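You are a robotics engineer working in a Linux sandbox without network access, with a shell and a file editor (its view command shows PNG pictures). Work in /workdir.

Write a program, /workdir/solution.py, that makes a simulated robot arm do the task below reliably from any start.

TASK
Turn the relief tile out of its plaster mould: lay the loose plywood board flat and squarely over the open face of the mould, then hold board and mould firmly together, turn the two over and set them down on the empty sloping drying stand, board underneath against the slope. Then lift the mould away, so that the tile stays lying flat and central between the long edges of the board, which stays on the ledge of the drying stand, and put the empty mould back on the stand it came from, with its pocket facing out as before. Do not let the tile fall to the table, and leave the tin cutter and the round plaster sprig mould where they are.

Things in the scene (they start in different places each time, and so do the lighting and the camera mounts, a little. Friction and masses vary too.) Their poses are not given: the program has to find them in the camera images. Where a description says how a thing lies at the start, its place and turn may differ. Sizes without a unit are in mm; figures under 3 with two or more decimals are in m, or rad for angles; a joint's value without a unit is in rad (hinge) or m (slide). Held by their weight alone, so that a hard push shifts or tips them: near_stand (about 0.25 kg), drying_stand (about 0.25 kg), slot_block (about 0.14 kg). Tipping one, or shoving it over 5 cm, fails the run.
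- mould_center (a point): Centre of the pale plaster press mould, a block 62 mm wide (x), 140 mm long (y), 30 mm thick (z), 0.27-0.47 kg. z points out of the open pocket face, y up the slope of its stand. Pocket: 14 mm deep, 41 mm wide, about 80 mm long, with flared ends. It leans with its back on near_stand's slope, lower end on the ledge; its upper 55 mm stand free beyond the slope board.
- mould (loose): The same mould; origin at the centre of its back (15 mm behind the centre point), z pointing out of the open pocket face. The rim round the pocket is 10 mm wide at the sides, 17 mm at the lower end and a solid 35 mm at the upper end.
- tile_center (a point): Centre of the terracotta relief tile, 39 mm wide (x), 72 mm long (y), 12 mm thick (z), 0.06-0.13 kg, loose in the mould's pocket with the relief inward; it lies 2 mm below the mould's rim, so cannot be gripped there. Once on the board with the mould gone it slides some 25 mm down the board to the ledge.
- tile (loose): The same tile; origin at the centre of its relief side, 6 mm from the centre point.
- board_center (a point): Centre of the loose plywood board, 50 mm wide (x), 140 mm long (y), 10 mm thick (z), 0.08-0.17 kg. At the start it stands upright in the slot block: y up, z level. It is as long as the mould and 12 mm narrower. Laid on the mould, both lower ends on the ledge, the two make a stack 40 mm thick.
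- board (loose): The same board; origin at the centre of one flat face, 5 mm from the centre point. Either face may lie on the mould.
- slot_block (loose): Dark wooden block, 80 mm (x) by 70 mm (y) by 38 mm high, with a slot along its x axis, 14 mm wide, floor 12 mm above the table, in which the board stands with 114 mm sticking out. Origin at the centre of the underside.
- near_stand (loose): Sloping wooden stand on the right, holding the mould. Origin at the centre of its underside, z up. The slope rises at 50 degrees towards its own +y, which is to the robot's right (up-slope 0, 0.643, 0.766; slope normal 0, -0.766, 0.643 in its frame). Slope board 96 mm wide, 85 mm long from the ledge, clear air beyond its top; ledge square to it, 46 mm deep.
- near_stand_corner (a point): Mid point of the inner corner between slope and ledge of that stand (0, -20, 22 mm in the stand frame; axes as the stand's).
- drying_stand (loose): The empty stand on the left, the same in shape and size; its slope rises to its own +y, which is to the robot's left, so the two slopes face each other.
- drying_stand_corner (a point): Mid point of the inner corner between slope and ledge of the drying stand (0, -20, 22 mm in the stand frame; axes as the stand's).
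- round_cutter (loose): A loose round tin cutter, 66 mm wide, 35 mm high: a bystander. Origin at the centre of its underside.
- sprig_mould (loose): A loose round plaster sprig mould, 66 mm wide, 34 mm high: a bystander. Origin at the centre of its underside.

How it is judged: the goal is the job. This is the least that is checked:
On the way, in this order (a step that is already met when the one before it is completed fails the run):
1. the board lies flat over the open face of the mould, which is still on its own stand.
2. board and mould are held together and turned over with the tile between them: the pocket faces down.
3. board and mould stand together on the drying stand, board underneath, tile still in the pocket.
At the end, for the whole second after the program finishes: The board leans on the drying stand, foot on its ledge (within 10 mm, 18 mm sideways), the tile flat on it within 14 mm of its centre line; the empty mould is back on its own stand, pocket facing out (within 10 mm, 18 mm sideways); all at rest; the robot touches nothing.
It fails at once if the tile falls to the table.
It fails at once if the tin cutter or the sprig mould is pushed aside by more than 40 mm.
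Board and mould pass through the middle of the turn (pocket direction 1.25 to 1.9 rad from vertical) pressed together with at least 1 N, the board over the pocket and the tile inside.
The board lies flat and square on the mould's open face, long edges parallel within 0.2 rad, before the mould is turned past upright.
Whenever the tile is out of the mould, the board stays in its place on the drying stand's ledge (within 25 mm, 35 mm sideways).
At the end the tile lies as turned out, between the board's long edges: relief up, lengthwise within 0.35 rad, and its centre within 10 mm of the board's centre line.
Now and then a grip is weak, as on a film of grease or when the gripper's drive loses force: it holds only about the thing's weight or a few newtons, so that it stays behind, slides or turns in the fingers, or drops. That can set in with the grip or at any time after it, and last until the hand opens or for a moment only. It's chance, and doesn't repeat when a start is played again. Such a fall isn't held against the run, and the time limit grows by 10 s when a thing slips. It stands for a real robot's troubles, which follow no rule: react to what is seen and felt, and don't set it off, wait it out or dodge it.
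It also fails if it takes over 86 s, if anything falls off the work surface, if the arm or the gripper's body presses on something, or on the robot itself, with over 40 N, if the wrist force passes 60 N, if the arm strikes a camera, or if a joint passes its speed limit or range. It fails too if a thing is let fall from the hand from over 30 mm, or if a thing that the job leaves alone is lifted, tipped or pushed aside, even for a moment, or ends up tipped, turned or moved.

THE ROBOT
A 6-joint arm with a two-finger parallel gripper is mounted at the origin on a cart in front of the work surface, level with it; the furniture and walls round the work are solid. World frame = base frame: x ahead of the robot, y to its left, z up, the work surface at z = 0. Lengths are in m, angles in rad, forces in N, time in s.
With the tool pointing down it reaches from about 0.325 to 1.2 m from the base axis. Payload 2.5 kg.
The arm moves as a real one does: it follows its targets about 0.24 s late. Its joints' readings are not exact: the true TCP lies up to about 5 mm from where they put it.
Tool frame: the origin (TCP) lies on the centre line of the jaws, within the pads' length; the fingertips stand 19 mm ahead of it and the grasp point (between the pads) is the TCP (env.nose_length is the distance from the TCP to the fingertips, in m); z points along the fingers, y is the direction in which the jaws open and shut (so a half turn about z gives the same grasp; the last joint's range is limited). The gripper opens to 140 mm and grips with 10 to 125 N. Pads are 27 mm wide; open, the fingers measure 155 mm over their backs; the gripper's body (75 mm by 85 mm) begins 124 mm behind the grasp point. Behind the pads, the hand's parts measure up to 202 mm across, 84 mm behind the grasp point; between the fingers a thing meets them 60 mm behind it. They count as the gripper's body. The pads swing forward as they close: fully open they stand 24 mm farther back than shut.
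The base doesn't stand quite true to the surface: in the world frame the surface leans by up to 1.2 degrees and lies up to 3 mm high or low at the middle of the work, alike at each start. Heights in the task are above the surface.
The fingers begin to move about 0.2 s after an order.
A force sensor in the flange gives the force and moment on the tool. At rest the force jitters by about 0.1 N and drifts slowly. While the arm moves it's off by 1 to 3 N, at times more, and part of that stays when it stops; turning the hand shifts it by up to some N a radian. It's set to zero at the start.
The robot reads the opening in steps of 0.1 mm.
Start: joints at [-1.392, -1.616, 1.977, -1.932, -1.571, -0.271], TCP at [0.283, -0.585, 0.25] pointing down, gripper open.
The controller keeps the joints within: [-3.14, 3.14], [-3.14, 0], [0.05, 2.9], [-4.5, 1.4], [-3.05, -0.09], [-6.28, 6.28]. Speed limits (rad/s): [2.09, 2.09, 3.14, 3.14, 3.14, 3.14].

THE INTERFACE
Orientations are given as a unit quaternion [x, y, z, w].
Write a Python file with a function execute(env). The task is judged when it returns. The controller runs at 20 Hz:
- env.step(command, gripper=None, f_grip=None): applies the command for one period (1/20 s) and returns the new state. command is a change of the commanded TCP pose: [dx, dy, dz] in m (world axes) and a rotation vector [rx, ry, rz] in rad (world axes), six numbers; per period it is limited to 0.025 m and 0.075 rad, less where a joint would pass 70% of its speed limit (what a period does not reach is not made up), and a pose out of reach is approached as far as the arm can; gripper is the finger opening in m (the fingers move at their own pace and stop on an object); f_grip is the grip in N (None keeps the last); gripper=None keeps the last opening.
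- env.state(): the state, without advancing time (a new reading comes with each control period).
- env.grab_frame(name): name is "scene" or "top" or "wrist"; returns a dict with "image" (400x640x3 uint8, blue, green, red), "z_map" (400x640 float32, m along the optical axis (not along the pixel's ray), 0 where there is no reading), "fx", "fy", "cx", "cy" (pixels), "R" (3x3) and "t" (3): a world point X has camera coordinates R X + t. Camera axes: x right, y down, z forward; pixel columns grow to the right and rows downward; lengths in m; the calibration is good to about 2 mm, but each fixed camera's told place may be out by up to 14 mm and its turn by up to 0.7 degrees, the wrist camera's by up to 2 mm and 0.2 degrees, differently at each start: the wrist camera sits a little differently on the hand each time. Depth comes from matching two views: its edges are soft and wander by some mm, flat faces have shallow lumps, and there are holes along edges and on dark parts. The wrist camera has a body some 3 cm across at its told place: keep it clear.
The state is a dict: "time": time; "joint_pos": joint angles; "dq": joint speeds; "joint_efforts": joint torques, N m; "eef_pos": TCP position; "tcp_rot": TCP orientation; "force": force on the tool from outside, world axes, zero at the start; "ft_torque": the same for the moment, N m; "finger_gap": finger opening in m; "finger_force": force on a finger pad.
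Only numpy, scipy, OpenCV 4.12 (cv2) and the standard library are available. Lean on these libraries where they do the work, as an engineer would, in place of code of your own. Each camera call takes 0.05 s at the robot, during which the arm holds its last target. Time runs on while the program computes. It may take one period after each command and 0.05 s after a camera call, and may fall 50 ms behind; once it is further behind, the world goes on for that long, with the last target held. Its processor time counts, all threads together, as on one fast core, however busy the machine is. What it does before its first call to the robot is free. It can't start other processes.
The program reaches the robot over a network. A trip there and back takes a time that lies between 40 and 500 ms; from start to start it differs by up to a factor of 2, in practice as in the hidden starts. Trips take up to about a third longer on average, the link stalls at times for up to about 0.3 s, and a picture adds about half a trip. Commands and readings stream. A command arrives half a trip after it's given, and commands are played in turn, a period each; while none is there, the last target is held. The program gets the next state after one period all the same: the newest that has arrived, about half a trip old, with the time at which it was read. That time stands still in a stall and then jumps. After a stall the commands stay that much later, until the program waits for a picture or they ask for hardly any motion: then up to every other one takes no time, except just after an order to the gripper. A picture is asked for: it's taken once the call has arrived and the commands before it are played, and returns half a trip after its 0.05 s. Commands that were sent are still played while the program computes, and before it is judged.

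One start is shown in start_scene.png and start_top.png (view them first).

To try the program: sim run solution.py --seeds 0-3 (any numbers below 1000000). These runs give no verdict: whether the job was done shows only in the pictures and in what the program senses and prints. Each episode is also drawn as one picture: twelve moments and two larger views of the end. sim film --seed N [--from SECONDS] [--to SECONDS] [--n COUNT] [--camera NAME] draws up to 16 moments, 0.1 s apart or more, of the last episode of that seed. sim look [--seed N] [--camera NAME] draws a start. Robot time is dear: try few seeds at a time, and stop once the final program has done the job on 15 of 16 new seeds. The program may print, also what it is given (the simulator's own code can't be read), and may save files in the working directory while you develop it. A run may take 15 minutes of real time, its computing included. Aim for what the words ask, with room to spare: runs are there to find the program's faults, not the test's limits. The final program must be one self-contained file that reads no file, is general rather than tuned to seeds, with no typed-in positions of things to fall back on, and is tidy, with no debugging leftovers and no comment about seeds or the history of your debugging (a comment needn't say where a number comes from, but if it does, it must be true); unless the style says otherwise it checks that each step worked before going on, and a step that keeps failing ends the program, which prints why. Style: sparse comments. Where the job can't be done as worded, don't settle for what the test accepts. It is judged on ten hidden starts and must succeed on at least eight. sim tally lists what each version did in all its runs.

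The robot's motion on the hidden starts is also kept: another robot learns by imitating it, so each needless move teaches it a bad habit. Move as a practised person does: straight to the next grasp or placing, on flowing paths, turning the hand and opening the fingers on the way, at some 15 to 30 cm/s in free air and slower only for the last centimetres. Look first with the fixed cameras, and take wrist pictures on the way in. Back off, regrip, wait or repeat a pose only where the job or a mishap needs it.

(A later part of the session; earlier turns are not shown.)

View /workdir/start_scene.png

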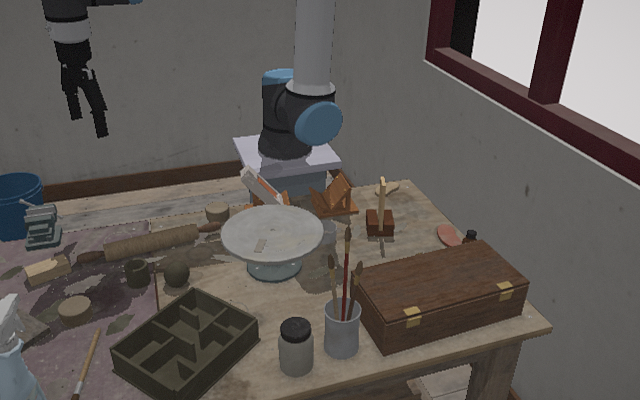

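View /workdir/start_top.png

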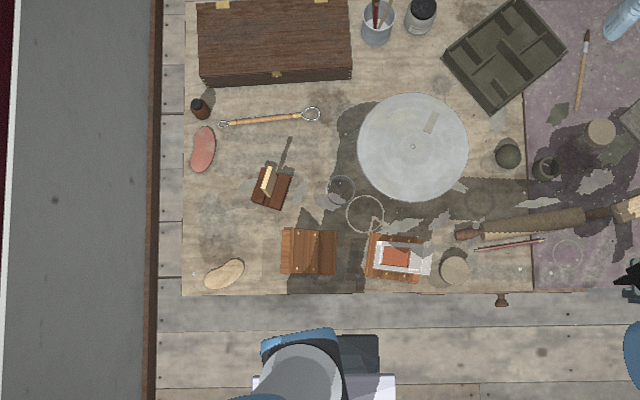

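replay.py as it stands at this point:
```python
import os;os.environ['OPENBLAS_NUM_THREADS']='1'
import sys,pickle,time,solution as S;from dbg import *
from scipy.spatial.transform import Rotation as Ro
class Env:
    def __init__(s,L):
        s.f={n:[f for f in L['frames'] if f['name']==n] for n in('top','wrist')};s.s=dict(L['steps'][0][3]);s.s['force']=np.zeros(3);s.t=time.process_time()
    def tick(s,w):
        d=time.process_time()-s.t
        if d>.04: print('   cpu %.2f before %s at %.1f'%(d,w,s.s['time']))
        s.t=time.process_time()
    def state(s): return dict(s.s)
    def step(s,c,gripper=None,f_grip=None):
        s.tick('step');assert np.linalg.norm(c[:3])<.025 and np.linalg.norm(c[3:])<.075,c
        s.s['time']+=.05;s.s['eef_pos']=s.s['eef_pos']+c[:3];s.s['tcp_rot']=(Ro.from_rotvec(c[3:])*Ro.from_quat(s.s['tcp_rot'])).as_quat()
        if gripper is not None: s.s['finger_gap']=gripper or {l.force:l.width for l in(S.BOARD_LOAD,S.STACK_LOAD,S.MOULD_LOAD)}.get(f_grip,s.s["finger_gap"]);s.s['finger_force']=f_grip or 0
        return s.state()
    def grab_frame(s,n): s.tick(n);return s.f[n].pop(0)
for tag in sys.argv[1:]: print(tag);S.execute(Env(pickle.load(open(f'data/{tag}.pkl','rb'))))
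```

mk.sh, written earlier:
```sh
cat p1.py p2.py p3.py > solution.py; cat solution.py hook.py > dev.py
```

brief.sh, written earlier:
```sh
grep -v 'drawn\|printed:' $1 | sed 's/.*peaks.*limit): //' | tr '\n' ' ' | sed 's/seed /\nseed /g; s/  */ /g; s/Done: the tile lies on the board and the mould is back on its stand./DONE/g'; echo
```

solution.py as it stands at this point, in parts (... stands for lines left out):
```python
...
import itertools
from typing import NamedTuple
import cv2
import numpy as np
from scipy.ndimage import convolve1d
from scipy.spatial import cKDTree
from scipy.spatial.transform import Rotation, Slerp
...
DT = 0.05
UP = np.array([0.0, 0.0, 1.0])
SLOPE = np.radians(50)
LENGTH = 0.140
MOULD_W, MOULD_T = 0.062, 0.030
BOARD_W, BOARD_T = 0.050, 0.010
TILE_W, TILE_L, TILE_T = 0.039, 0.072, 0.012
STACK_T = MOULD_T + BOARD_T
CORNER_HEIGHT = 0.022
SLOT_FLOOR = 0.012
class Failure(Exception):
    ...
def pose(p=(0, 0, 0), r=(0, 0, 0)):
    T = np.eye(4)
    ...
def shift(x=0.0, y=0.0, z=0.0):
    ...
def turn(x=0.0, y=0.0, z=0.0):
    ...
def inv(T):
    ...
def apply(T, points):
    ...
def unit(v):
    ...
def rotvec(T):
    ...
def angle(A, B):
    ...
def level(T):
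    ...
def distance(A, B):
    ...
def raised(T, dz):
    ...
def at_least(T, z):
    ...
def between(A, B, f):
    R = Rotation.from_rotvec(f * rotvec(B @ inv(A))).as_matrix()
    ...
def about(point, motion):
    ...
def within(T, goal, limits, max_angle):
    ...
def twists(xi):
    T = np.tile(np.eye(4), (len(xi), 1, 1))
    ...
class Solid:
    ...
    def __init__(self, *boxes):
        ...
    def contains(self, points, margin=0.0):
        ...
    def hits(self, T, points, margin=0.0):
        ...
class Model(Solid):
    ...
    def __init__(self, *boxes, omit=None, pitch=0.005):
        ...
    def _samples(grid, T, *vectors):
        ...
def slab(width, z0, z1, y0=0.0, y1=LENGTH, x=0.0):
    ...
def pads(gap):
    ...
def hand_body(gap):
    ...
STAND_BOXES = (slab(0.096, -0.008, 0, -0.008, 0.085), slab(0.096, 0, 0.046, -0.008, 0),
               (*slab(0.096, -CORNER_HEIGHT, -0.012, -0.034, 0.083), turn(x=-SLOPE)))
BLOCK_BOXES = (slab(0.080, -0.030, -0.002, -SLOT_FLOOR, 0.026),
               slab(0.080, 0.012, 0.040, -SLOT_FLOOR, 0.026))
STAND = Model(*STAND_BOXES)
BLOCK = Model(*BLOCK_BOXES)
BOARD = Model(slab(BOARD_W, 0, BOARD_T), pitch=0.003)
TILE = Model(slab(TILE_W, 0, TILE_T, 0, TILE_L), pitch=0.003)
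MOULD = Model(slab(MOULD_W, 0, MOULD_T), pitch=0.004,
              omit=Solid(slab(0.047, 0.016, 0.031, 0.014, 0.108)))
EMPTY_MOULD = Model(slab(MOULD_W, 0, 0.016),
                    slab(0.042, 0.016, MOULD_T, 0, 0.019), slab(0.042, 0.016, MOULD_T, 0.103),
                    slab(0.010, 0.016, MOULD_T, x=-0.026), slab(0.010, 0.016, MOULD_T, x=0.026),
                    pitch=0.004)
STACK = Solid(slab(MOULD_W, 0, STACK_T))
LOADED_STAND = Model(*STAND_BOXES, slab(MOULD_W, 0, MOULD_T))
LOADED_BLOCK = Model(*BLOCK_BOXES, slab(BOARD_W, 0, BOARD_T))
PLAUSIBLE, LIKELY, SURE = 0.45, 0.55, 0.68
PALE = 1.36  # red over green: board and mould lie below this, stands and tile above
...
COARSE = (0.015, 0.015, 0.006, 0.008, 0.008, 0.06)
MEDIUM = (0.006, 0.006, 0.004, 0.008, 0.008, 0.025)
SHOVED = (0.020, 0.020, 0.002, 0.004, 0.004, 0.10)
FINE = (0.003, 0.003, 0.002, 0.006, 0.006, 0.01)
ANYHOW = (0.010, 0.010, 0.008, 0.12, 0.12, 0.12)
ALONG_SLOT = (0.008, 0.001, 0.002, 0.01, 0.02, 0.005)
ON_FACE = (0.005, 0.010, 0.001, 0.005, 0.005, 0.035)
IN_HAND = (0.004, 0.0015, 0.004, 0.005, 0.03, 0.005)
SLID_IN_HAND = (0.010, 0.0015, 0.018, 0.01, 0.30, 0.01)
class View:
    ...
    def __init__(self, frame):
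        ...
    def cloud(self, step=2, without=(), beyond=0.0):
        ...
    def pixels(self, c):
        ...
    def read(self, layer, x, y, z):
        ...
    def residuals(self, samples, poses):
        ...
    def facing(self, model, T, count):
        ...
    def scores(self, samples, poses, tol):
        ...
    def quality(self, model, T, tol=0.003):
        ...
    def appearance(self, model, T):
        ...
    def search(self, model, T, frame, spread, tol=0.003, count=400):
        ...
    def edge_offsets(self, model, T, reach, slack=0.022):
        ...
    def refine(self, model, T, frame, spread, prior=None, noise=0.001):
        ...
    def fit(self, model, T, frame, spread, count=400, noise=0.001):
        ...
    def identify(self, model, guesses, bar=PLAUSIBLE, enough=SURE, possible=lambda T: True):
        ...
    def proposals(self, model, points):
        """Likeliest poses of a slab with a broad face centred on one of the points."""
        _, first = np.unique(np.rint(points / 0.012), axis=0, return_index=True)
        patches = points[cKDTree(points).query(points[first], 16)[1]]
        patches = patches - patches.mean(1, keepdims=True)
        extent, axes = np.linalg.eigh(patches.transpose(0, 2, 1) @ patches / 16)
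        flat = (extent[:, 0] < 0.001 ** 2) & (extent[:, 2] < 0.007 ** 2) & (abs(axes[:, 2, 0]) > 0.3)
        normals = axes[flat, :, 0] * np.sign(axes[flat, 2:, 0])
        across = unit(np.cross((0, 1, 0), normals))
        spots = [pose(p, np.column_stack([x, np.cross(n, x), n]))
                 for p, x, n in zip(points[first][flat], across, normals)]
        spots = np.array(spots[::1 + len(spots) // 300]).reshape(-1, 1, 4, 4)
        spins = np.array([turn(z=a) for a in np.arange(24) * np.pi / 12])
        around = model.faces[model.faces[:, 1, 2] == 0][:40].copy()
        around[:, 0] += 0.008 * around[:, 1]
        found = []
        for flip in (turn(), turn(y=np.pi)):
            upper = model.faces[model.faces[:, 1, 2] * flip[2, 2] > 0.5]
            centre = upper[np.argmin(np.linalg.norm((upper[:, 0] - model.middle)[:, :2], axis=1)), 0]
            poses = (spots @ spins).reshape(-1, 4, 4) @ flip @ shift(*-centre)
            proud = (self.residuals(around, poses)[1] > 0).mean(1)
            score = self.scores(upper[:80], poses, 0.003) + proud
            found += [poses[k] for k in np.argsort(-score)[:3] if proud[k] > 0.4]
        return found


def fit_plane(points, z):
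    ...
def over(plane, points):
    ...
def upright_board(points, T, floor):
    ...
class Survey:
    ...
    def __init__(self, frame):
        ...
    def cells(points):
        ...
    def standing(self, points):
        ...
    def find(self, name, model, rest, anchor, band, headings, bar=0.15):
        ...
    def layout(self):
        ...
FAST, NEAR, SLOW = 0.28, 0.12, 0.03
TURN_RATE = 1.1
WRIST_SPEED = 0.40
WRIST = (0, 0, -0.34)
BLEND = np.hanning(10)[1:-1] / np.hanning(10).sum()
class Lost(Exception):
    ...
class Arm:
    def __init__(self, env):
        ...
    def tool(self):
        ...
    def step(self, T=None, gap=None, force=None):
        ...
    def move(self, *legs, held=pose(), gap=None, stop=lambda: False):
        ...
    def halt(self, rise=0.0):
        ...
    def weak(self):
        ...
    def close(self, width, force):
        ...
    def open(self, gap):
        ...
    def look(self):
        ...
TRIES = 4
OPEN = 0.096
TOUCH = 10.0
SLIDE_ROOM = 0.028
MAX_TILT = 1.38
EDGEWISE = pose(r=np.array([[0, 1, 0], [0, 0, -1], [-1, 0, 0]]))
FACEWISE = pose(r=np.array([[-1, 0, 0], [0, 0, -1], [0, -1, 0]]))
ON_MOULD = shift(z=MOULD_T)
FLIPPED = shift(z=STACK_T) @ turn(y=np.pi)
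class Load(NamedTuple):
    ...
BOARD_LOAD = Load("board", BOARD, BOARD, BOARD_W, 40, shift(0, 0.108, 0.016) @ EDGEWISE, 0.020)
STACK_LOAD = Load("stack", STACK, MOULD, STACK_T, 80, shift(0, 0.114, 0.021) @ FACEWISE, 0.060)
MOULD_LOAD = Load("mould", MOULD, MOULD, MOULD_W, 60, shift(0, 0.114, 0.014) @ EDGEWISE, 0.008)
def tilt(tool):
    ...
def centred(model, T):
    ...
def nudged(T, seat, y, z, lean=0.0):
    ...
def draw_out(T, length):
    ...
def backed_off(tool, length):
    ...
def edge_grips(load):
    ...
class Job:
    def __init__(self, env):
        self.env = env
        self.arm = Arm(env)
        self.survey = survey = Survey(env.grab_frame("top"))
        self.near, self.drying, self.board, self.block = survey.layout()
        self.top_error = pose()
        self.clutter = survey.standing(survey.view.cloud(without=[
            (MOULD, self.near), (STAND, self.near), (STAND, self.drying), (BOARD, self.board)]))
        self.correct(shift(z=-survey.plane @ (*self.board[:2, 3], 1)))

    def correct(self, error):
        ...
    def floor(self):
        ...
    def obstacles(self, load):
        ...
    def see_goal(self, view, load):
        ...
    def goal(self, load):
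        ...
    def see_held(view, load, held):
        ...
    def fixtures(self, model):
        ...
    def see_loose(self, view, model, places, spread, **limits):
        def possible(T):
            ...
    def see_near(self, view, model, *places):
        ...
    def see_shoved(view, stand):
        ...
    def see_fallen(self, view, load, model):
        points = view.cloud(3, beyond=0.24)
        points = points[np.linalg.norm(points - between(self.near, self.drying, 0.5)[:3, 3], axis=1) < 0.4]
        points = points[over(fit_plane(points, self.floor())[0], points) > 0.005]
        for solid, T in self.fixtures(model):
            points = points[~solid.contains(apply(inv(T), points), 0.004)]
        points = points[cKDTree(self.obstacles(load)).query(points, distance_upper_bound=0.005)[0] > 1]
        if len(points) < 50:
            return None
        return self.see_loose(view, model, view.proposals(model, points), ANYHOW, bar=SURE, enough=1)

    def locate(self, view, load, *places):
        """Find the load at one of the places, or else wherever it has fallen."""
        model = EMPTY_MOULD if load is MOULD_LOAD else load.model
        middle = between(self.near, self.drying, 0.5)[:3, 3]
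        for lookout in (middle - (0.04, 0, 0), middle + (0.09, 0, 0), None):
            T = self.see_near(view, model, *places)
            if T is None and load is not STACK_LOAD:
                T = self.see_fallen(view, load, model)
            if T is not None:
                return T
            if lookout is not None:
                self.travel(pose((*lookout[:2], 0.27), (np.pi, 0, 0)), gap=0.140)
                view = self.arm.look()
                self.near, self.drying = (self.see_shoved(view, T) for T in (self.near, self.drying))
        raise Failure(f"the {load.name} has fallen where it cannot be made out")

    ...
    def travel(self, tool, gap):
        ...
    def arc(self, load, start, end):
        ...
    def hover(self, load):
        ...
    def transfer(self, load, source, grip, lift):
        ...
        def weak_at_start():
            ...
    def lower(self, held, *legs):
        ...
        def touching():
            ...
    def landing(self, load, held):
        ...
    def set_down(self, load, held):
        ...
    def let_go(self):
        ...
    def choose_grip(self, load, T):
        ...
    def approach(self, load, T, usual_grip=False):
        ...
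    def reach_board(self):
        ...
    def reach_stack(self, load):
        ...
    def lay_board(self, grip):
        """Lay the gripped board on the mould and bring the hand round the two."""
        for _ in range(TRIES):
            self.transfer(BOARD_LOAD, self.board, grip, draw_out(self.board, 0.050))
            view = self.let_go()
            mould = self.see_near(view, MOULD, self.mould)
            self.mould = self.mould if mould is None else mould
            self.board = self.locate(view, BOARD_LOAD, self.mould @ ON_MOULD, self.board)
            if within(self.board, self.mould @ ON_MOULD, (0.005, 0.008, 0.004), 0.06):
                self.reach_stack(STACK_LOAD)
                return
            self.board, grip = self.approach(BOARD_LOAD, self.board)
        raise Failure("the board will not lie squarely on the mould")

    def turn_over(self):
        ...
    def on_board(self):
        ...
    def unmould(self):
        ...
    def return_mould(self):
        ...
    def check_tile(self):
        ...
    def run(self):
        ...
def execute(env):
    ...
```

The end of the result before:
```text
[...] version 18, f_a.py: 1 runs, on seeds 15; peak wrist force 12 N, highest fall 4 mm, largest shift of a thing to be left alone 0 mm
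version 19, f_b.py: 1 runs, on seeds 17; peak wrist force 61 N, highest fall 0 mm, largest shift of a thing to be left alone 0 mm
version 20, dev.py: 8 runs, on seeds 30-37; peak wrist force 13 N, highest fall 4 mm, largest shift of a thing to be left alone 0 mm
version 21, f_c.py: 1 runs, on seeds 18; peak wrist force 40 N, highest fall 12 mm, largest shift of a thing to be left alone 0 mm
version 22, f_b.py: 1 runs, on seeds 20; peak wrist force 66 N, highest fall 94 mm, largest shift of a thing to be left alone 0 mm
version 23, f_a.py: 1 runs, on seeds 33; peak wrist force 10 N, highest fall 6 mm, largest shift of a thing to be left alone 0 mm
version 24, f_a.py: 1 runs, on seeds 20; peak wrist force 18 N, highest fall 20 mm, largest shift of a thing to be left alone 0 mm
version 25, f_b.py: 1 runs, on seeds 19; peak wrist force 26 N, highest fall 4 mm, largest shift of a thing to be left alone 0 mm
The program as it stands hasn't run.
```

```bash
cd /workdir && grep -n "\.survey" *.py | grep -v "^f_\|^dev\|^solution" ; python3 - <<'E'
s=open('p3.py').read()
s=s.replace("self.survey = survey = Survey","survey = Survey")
s=s.replace("""        points = points[np.linalg.norm(points - between(self.near, self.drying, 0.5)[:3, 3], axis=1) < 0.4]
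""","""        middle = between(self.near, self.drying, 0.5)[:3, 3]
        points = points[np.linalg.norm(points - middle, axis=1) < 0.4]
""")
s=s.replace('"""Lay the gripped board on the mould and bring the hand round the two."""','"""Lay the board that is between the fingers on the mould, and reach for the two."""')
open('p3.py','w').write(s)
s=open('p1.py').read()
s=s.replace("""        normals = axes[flat, :, 0]""","""        if not flat.any():
            return []
        normals = axes[flat, :, 0]""")
open('p1.py','w').write(s)
E
sh mk.sh; python3 replay.py 6aaf | grep -v cpu; python3 -m pyflakes solution.py 2>&1 | head; awk 'length>105' solution.py
```

```text
p3.py:75:        self.survey = survey = Survey(env.grab_frame("top"))
6aaf
Done: the tile lies on the board and the mould is back on its stand.
```

```bash
cd /workdir && sim run solution.py --seeds 100-103 | tee v1.txt
```

```text
seed 100: ran (26.12 s, 0.12 s of it while the program computed)
  peaks (forces smoothed over 0.04 s; joint_speed as a share of its limit): {'wrist_N': 8.66, 'joint_speed': 0.43}
  printed:
    Done: the tile lies on the board and the mould is back on its stand.
seed 101: ran (26.23 s, 0.17 s of it while the program computed)
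  peaks (forces smoothed over 0.04 s; joint_speed as a share of its limit): {'wrist_N': 12.12, 'joint_speed': 0.41}
  printed:
    Done: the tile lies on the board and the mould is back on its stand.
seed 102: ran (27.92 s, 0.13 s of it while the program computed)
  peaks (forces smoothed over 0.04 s; joint_speed as a share of its limit): {'wrist_N': 10.83, 'joint_speed': 0.44}
  printed:
    The grip on the board has weakened.
    Done: the tile lies on the board and the mould is back on its stand.
seed 103: ran (25.67 s, 0.22 s of it while the program computed)
  peaks (forces smoothed over 0.04 s; joint_speed as a share of its limit): {'wrist_N': 10.74, 'joint_speed': 0.45}
  printed:
    Done: the tile lies on the board and the mould is back on its stand.
seed 100 drawn, picture: /workdir/pics/film_70_100.png
seed 101 drawn, picture: /workdir/pics/film_70_101.png
seed 102 drawn, picture: /workdir/pics/film_70_102.png
seed 103 drawn, picture: /workdir/pics/film_70_103.png
4 run
```

View /workdir/pics/film_70_102.png

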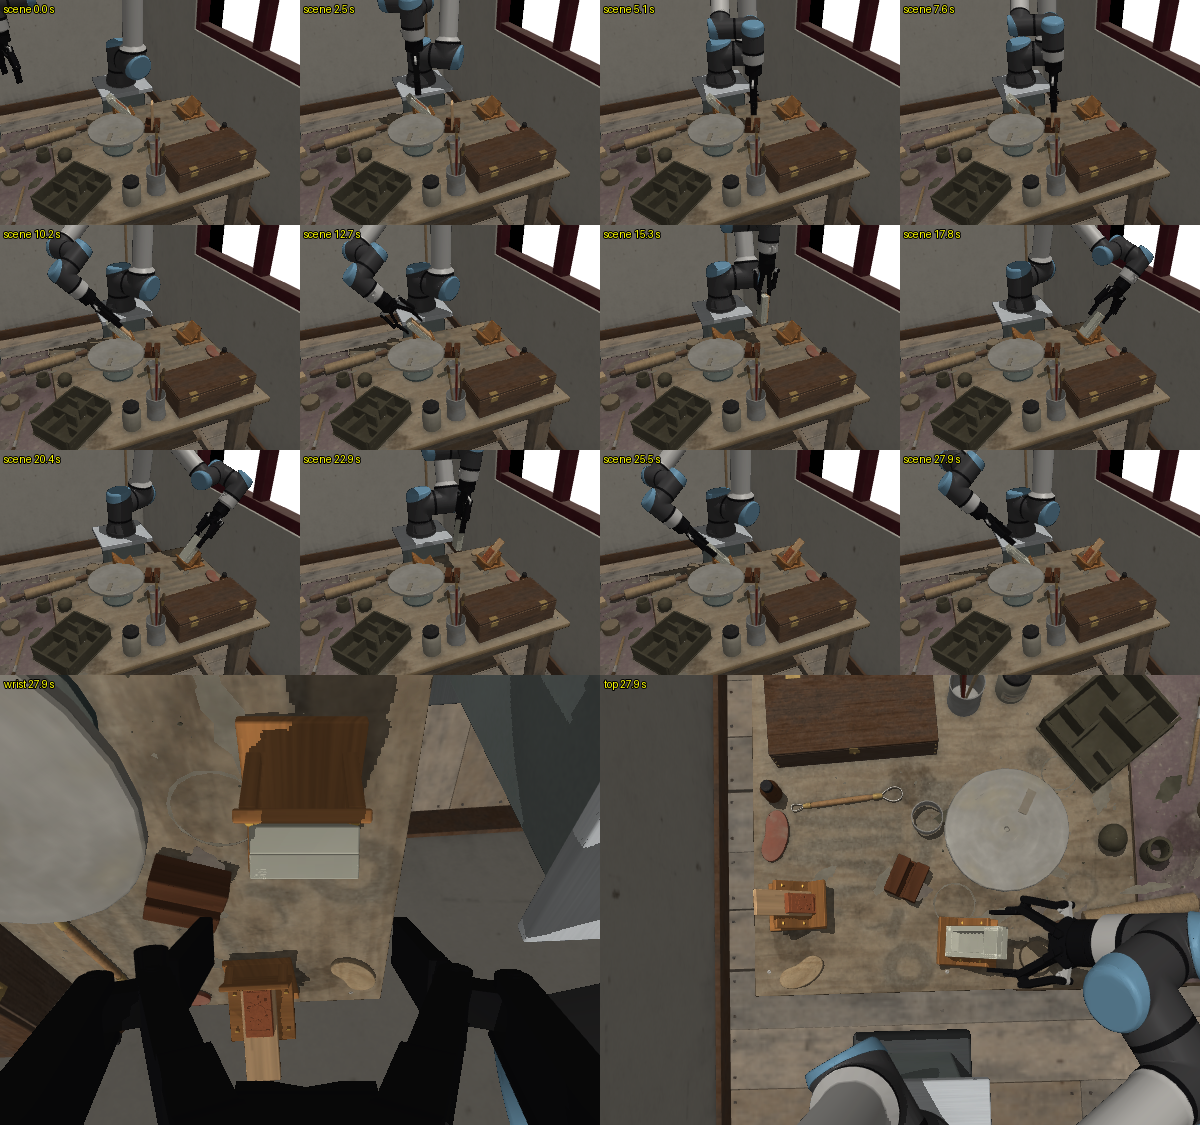

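```bash
cd /workdir && sim run solution.py --seeds 104-109 > v2.txt; sh brief.sh v2.txt
```

```text

seed 104: ran (25.51 s, 0.27 s of it while the program computed) {'wrist_N': 8.09, 'joint_speed': 0.45} DONE 
seed 105: ran (26.15 s, 0.1 s of it while the program computed) {'wrist_N': 10.39, 'joint_speed': 0.4} The grip on the board has weakened. DONE 
seed 106: ran (25.67 s, 0.28 s of it while the program computed) {'wrist_N': 8.67, 'joint_speed': 0.38} DONE 
seed 107: ran (26.56 s, 0.28 s of it while the program computed) {'wrist_N': 9.1, 'joint_speed': 0.39} DONE 
seed 108: ran (26.34 s, 0.18 s of it while the program computed) {'wrist_N': 9.27, 'joint_speed': 0.43} DONE 
seed 109: ran (25.57 s, 0.12 s of it while the program computed) {'wrist_N': 11.02, 'joint_speed': 0.45} DONE 6 run
```

```bash
cd /workdir && sim run solution.py --seeds 110-115 > v3.txt; sh brief.sh v3.txt; sim tally | tail -3; ls pics | grep -E "_1[01][0-9]\.png"
python3 - <<'E'
import cv2,glob,numpy as np
for name,rng in (('a',range(100,108)),('b',range(108,116))):
    t=[]
    for s in rng:
        im=cv2.imread(sorted(glob.glob(f'pics/film_*_{s}.png'))[-1])
        top=im[675+130:675+400,600+100:600+500]; wr=cv2.resize(im[675:,150:450],(180,270))
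        c=cv2.resize(np.hstack([wr,top]),None,fx=1.4,fy=1.4,interpolation=cv2.INTER_CUBIC)
        cv2.putText(c,str(s),(5,25),0,0.8,(0,255,255),2); t.append(c)
    cv2.imwrite(name+'.png',np.vstack([np.hstack(t[i:i+2]) for i in range(0,8,2)]))
E
```

```text

seed 110: ran (26.15 s, 0.22 s of it while the program computed) {'wrist_N': 12.01, 'joint_speed': 0.44} DONE 
seed 111: ran (26.13 s, 0.29 s of it while the program computed) {'wrist_N': 7.97, 'joint_speed': 0.44} DONE 
seed 112: ran (28.71 s, 0.21 s of it while the program computed) {'wrist_N': 8.6, 'joint_speed': 0.44} The grip on the mould has weakened. DONE 
seed 113: ran (26.22 s, 0.25 s of it while the program computed) {'wrist_N': 24.06, 'joint_speed': 0.42} DONE 
seed 114: ran (25.2 s, 0.13 s of it while the program computed) {'wrist_N': 8.36, 'joint_speed': 0.49} DONE 
seed 115: ran (26.35 s, 0.05 s of it while the program computed) {'wrist_N': 11.73, 'joint_speed': 0.44} DONE 6 run 
version 24, f_a.py: 1 runs, on seeds 20; peak wrist force 18 N, highest fall 20 mm, largest shift of a thing to be left alone 0 mm
version 25, f_b.py: 1 runs, on seeds 19; peak wrist force 26 N, highest fall 4 mm, largest shift of a thing to be left alone 0 mm
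version 26, solution.py as it stands: 16 runs, on seeds 100-115; peak wrist force 24 N, highest fall 4 mm, largest shift of a thing to be left alone 0 mm
film_70_100.png
film_70_101.png
film_70_102.png
film_70_103.png
film_76_104.png
film_76_105.png
film_76_106.png
film_76_107.png
film_76_108.png
film_76_109.png
film_82_110.png
film_82_111.png
film_82_112.png
film_82_113.png
film_82_114.png
film_82_115.png
```

View /workdir/a.png

View /workdir/b.png

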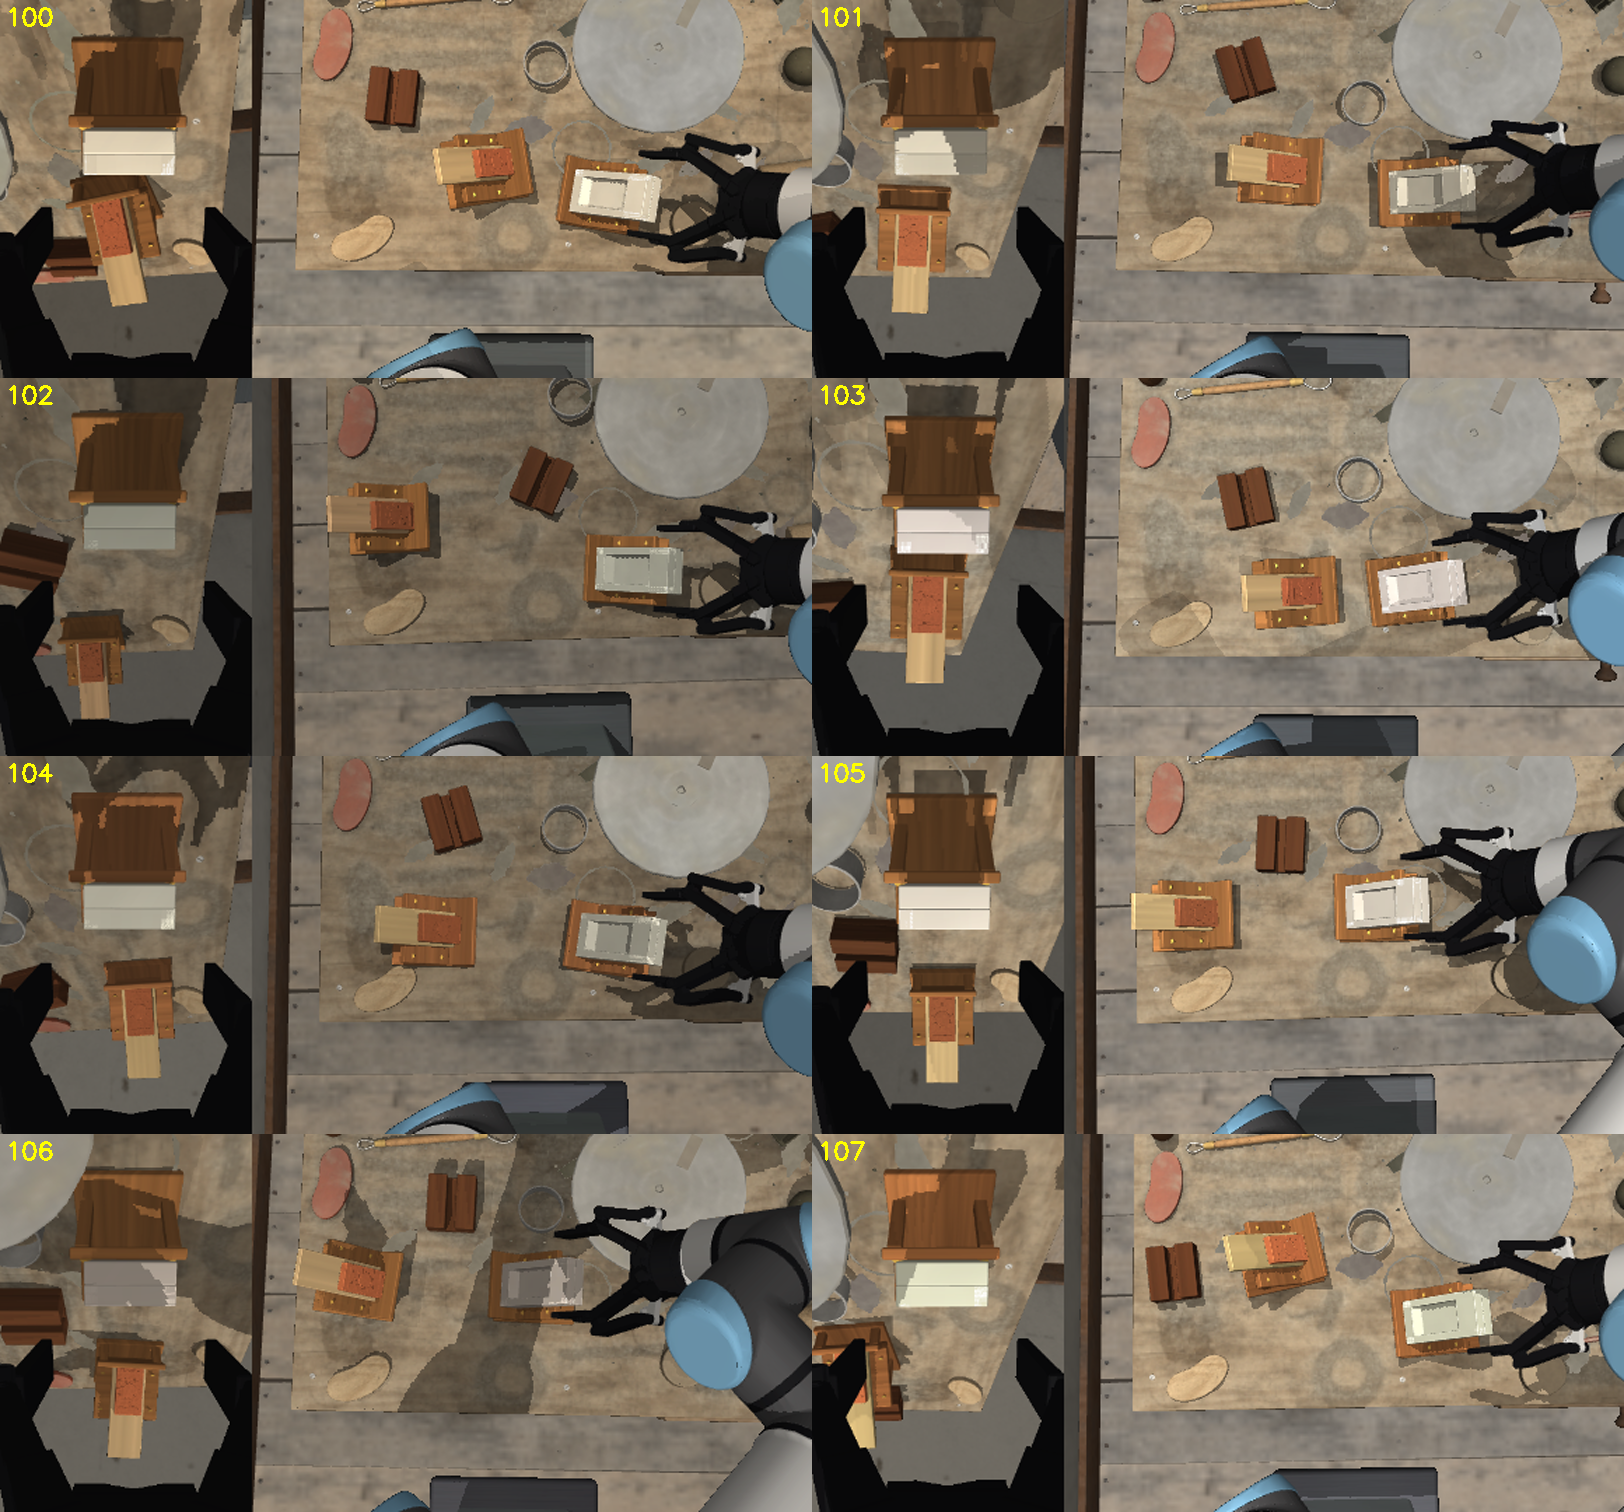

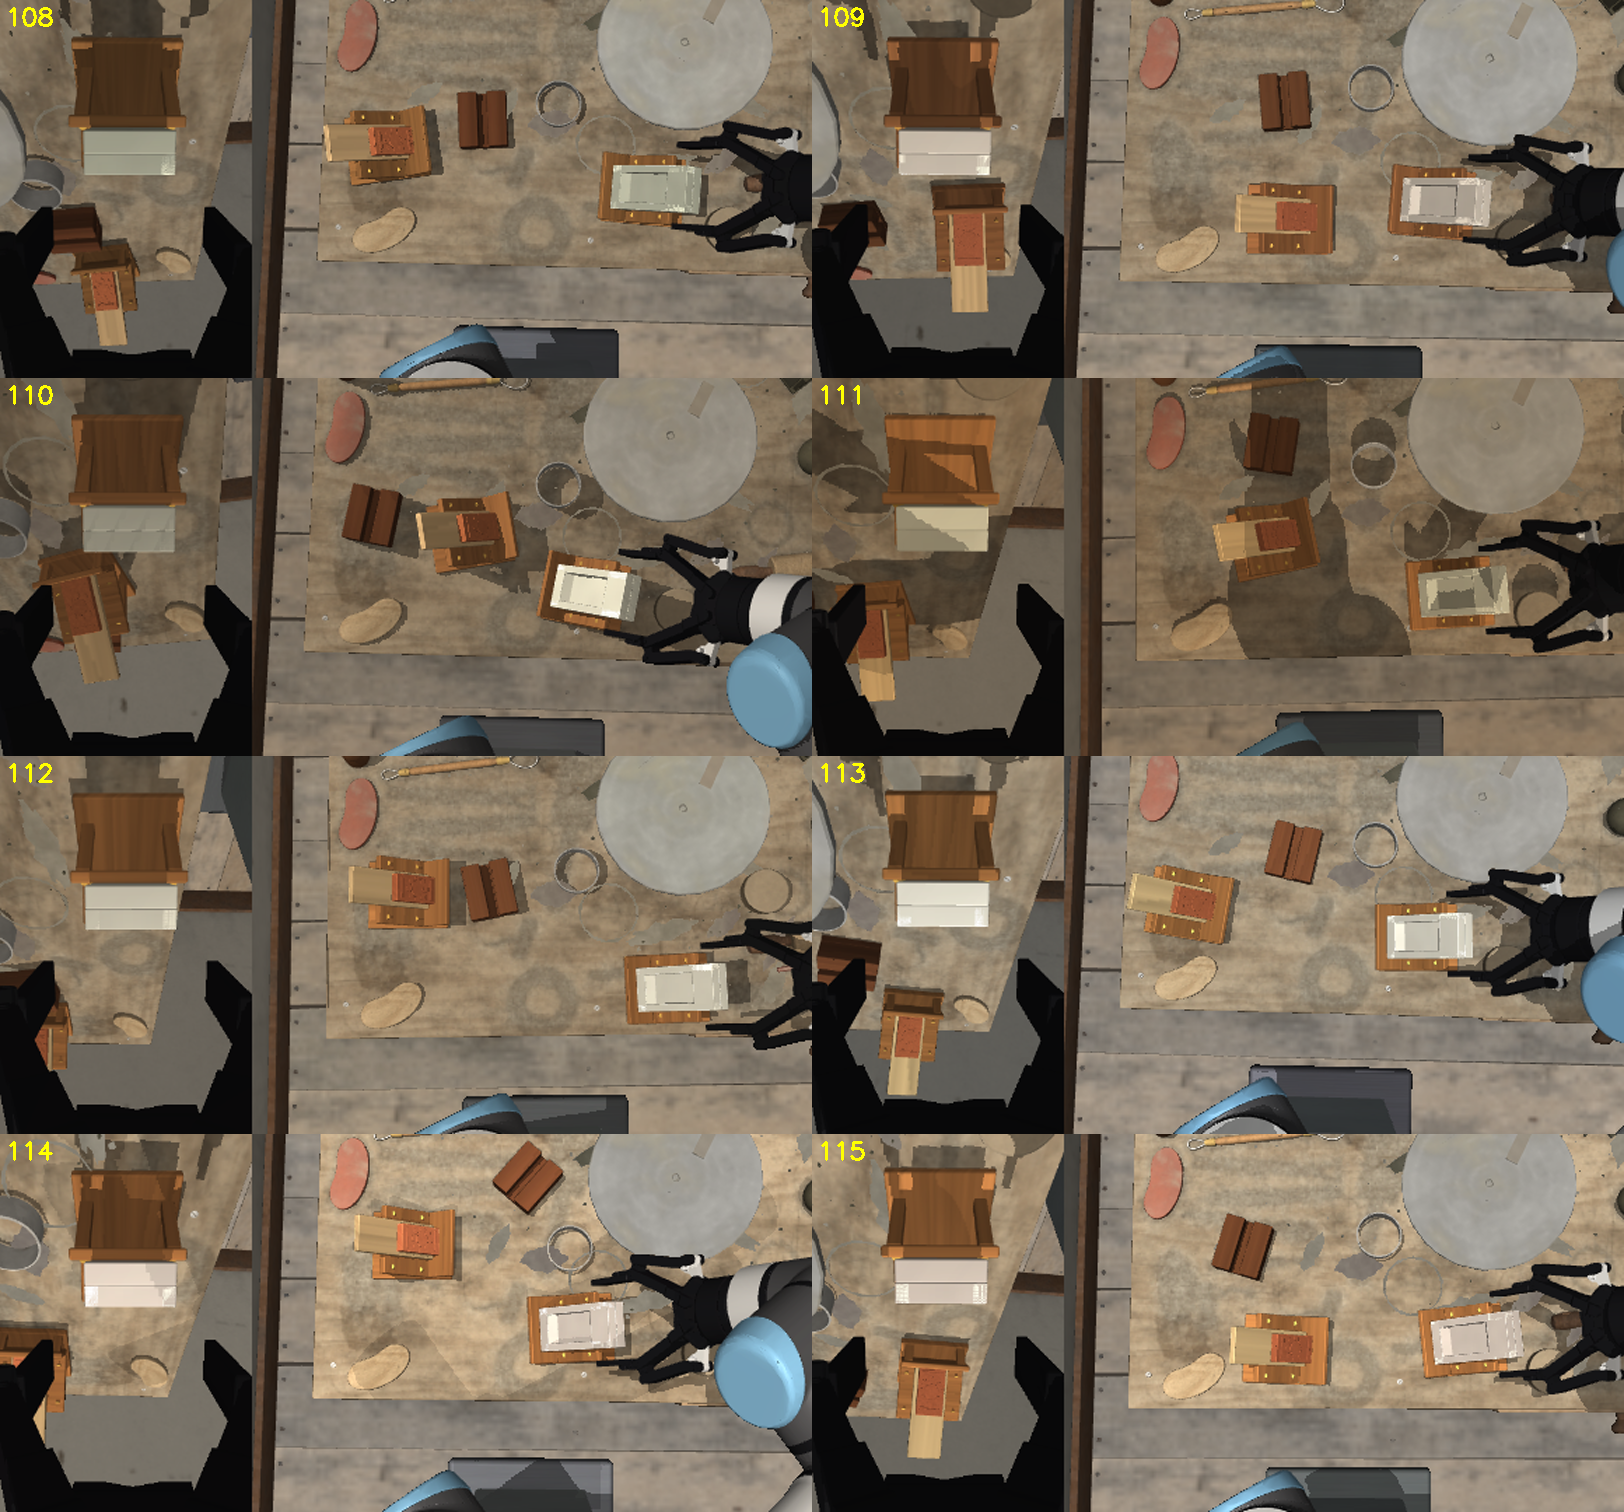

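```bash
cd /workdir && sim film --seed 113 --from 4 --to 26 --n 16 --camera top; cat p1.py p2.py p3.py | cmp - solution.py && echo same; grep -n "open(\|import\|seed" solution.py
```

```text
picture: /workdir/pics/part_8_113.png
same
6:import itertools
7:from typing import NamedTuple
9:import cv2
10:import numpy as np
11:from scipy.ndimage import convolve1d
12:from scipy.spatial import cKDTree
13:from scipy.spatial.transform import Rotation, Slerp
576:    def open(self, gap):
902:        self.arm.open(OPEN)
```

View /workdir/pics/part_8_113.png

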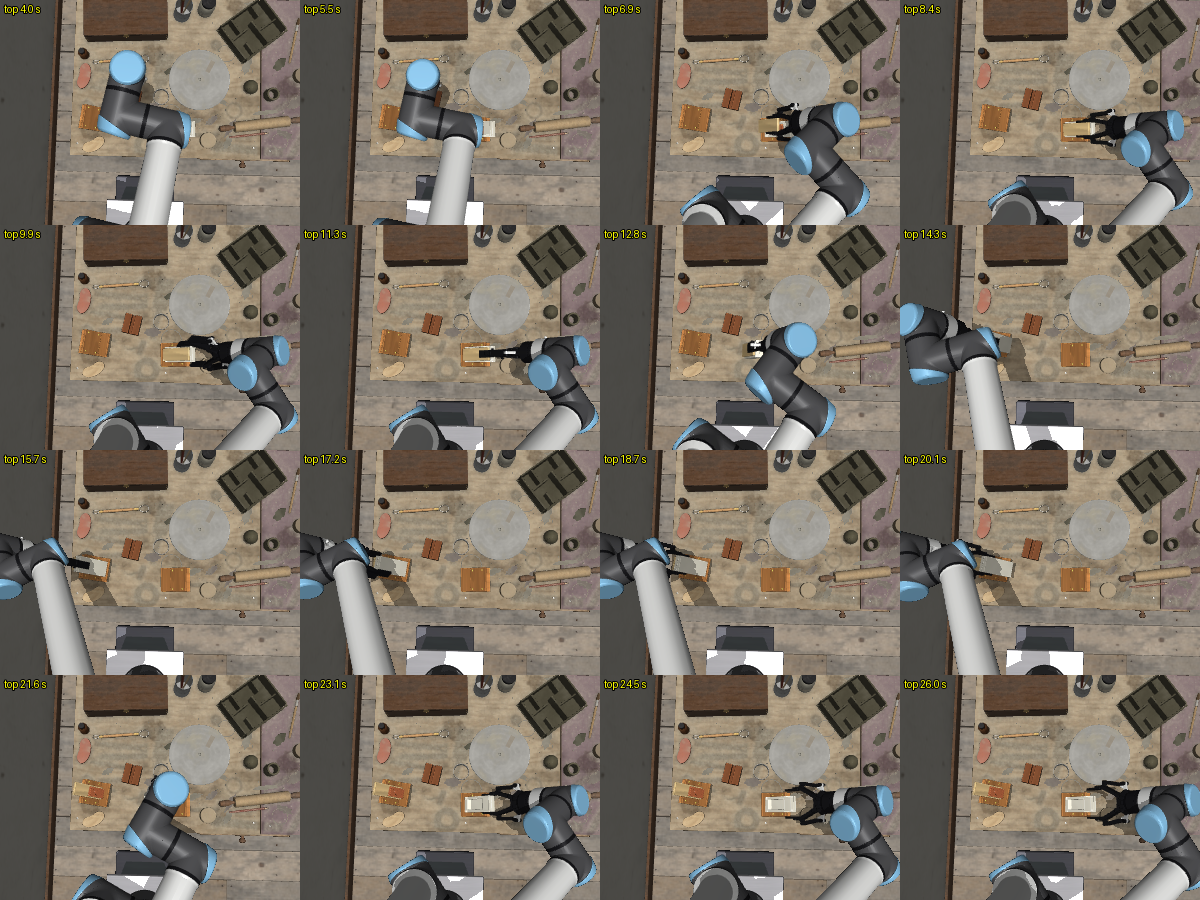

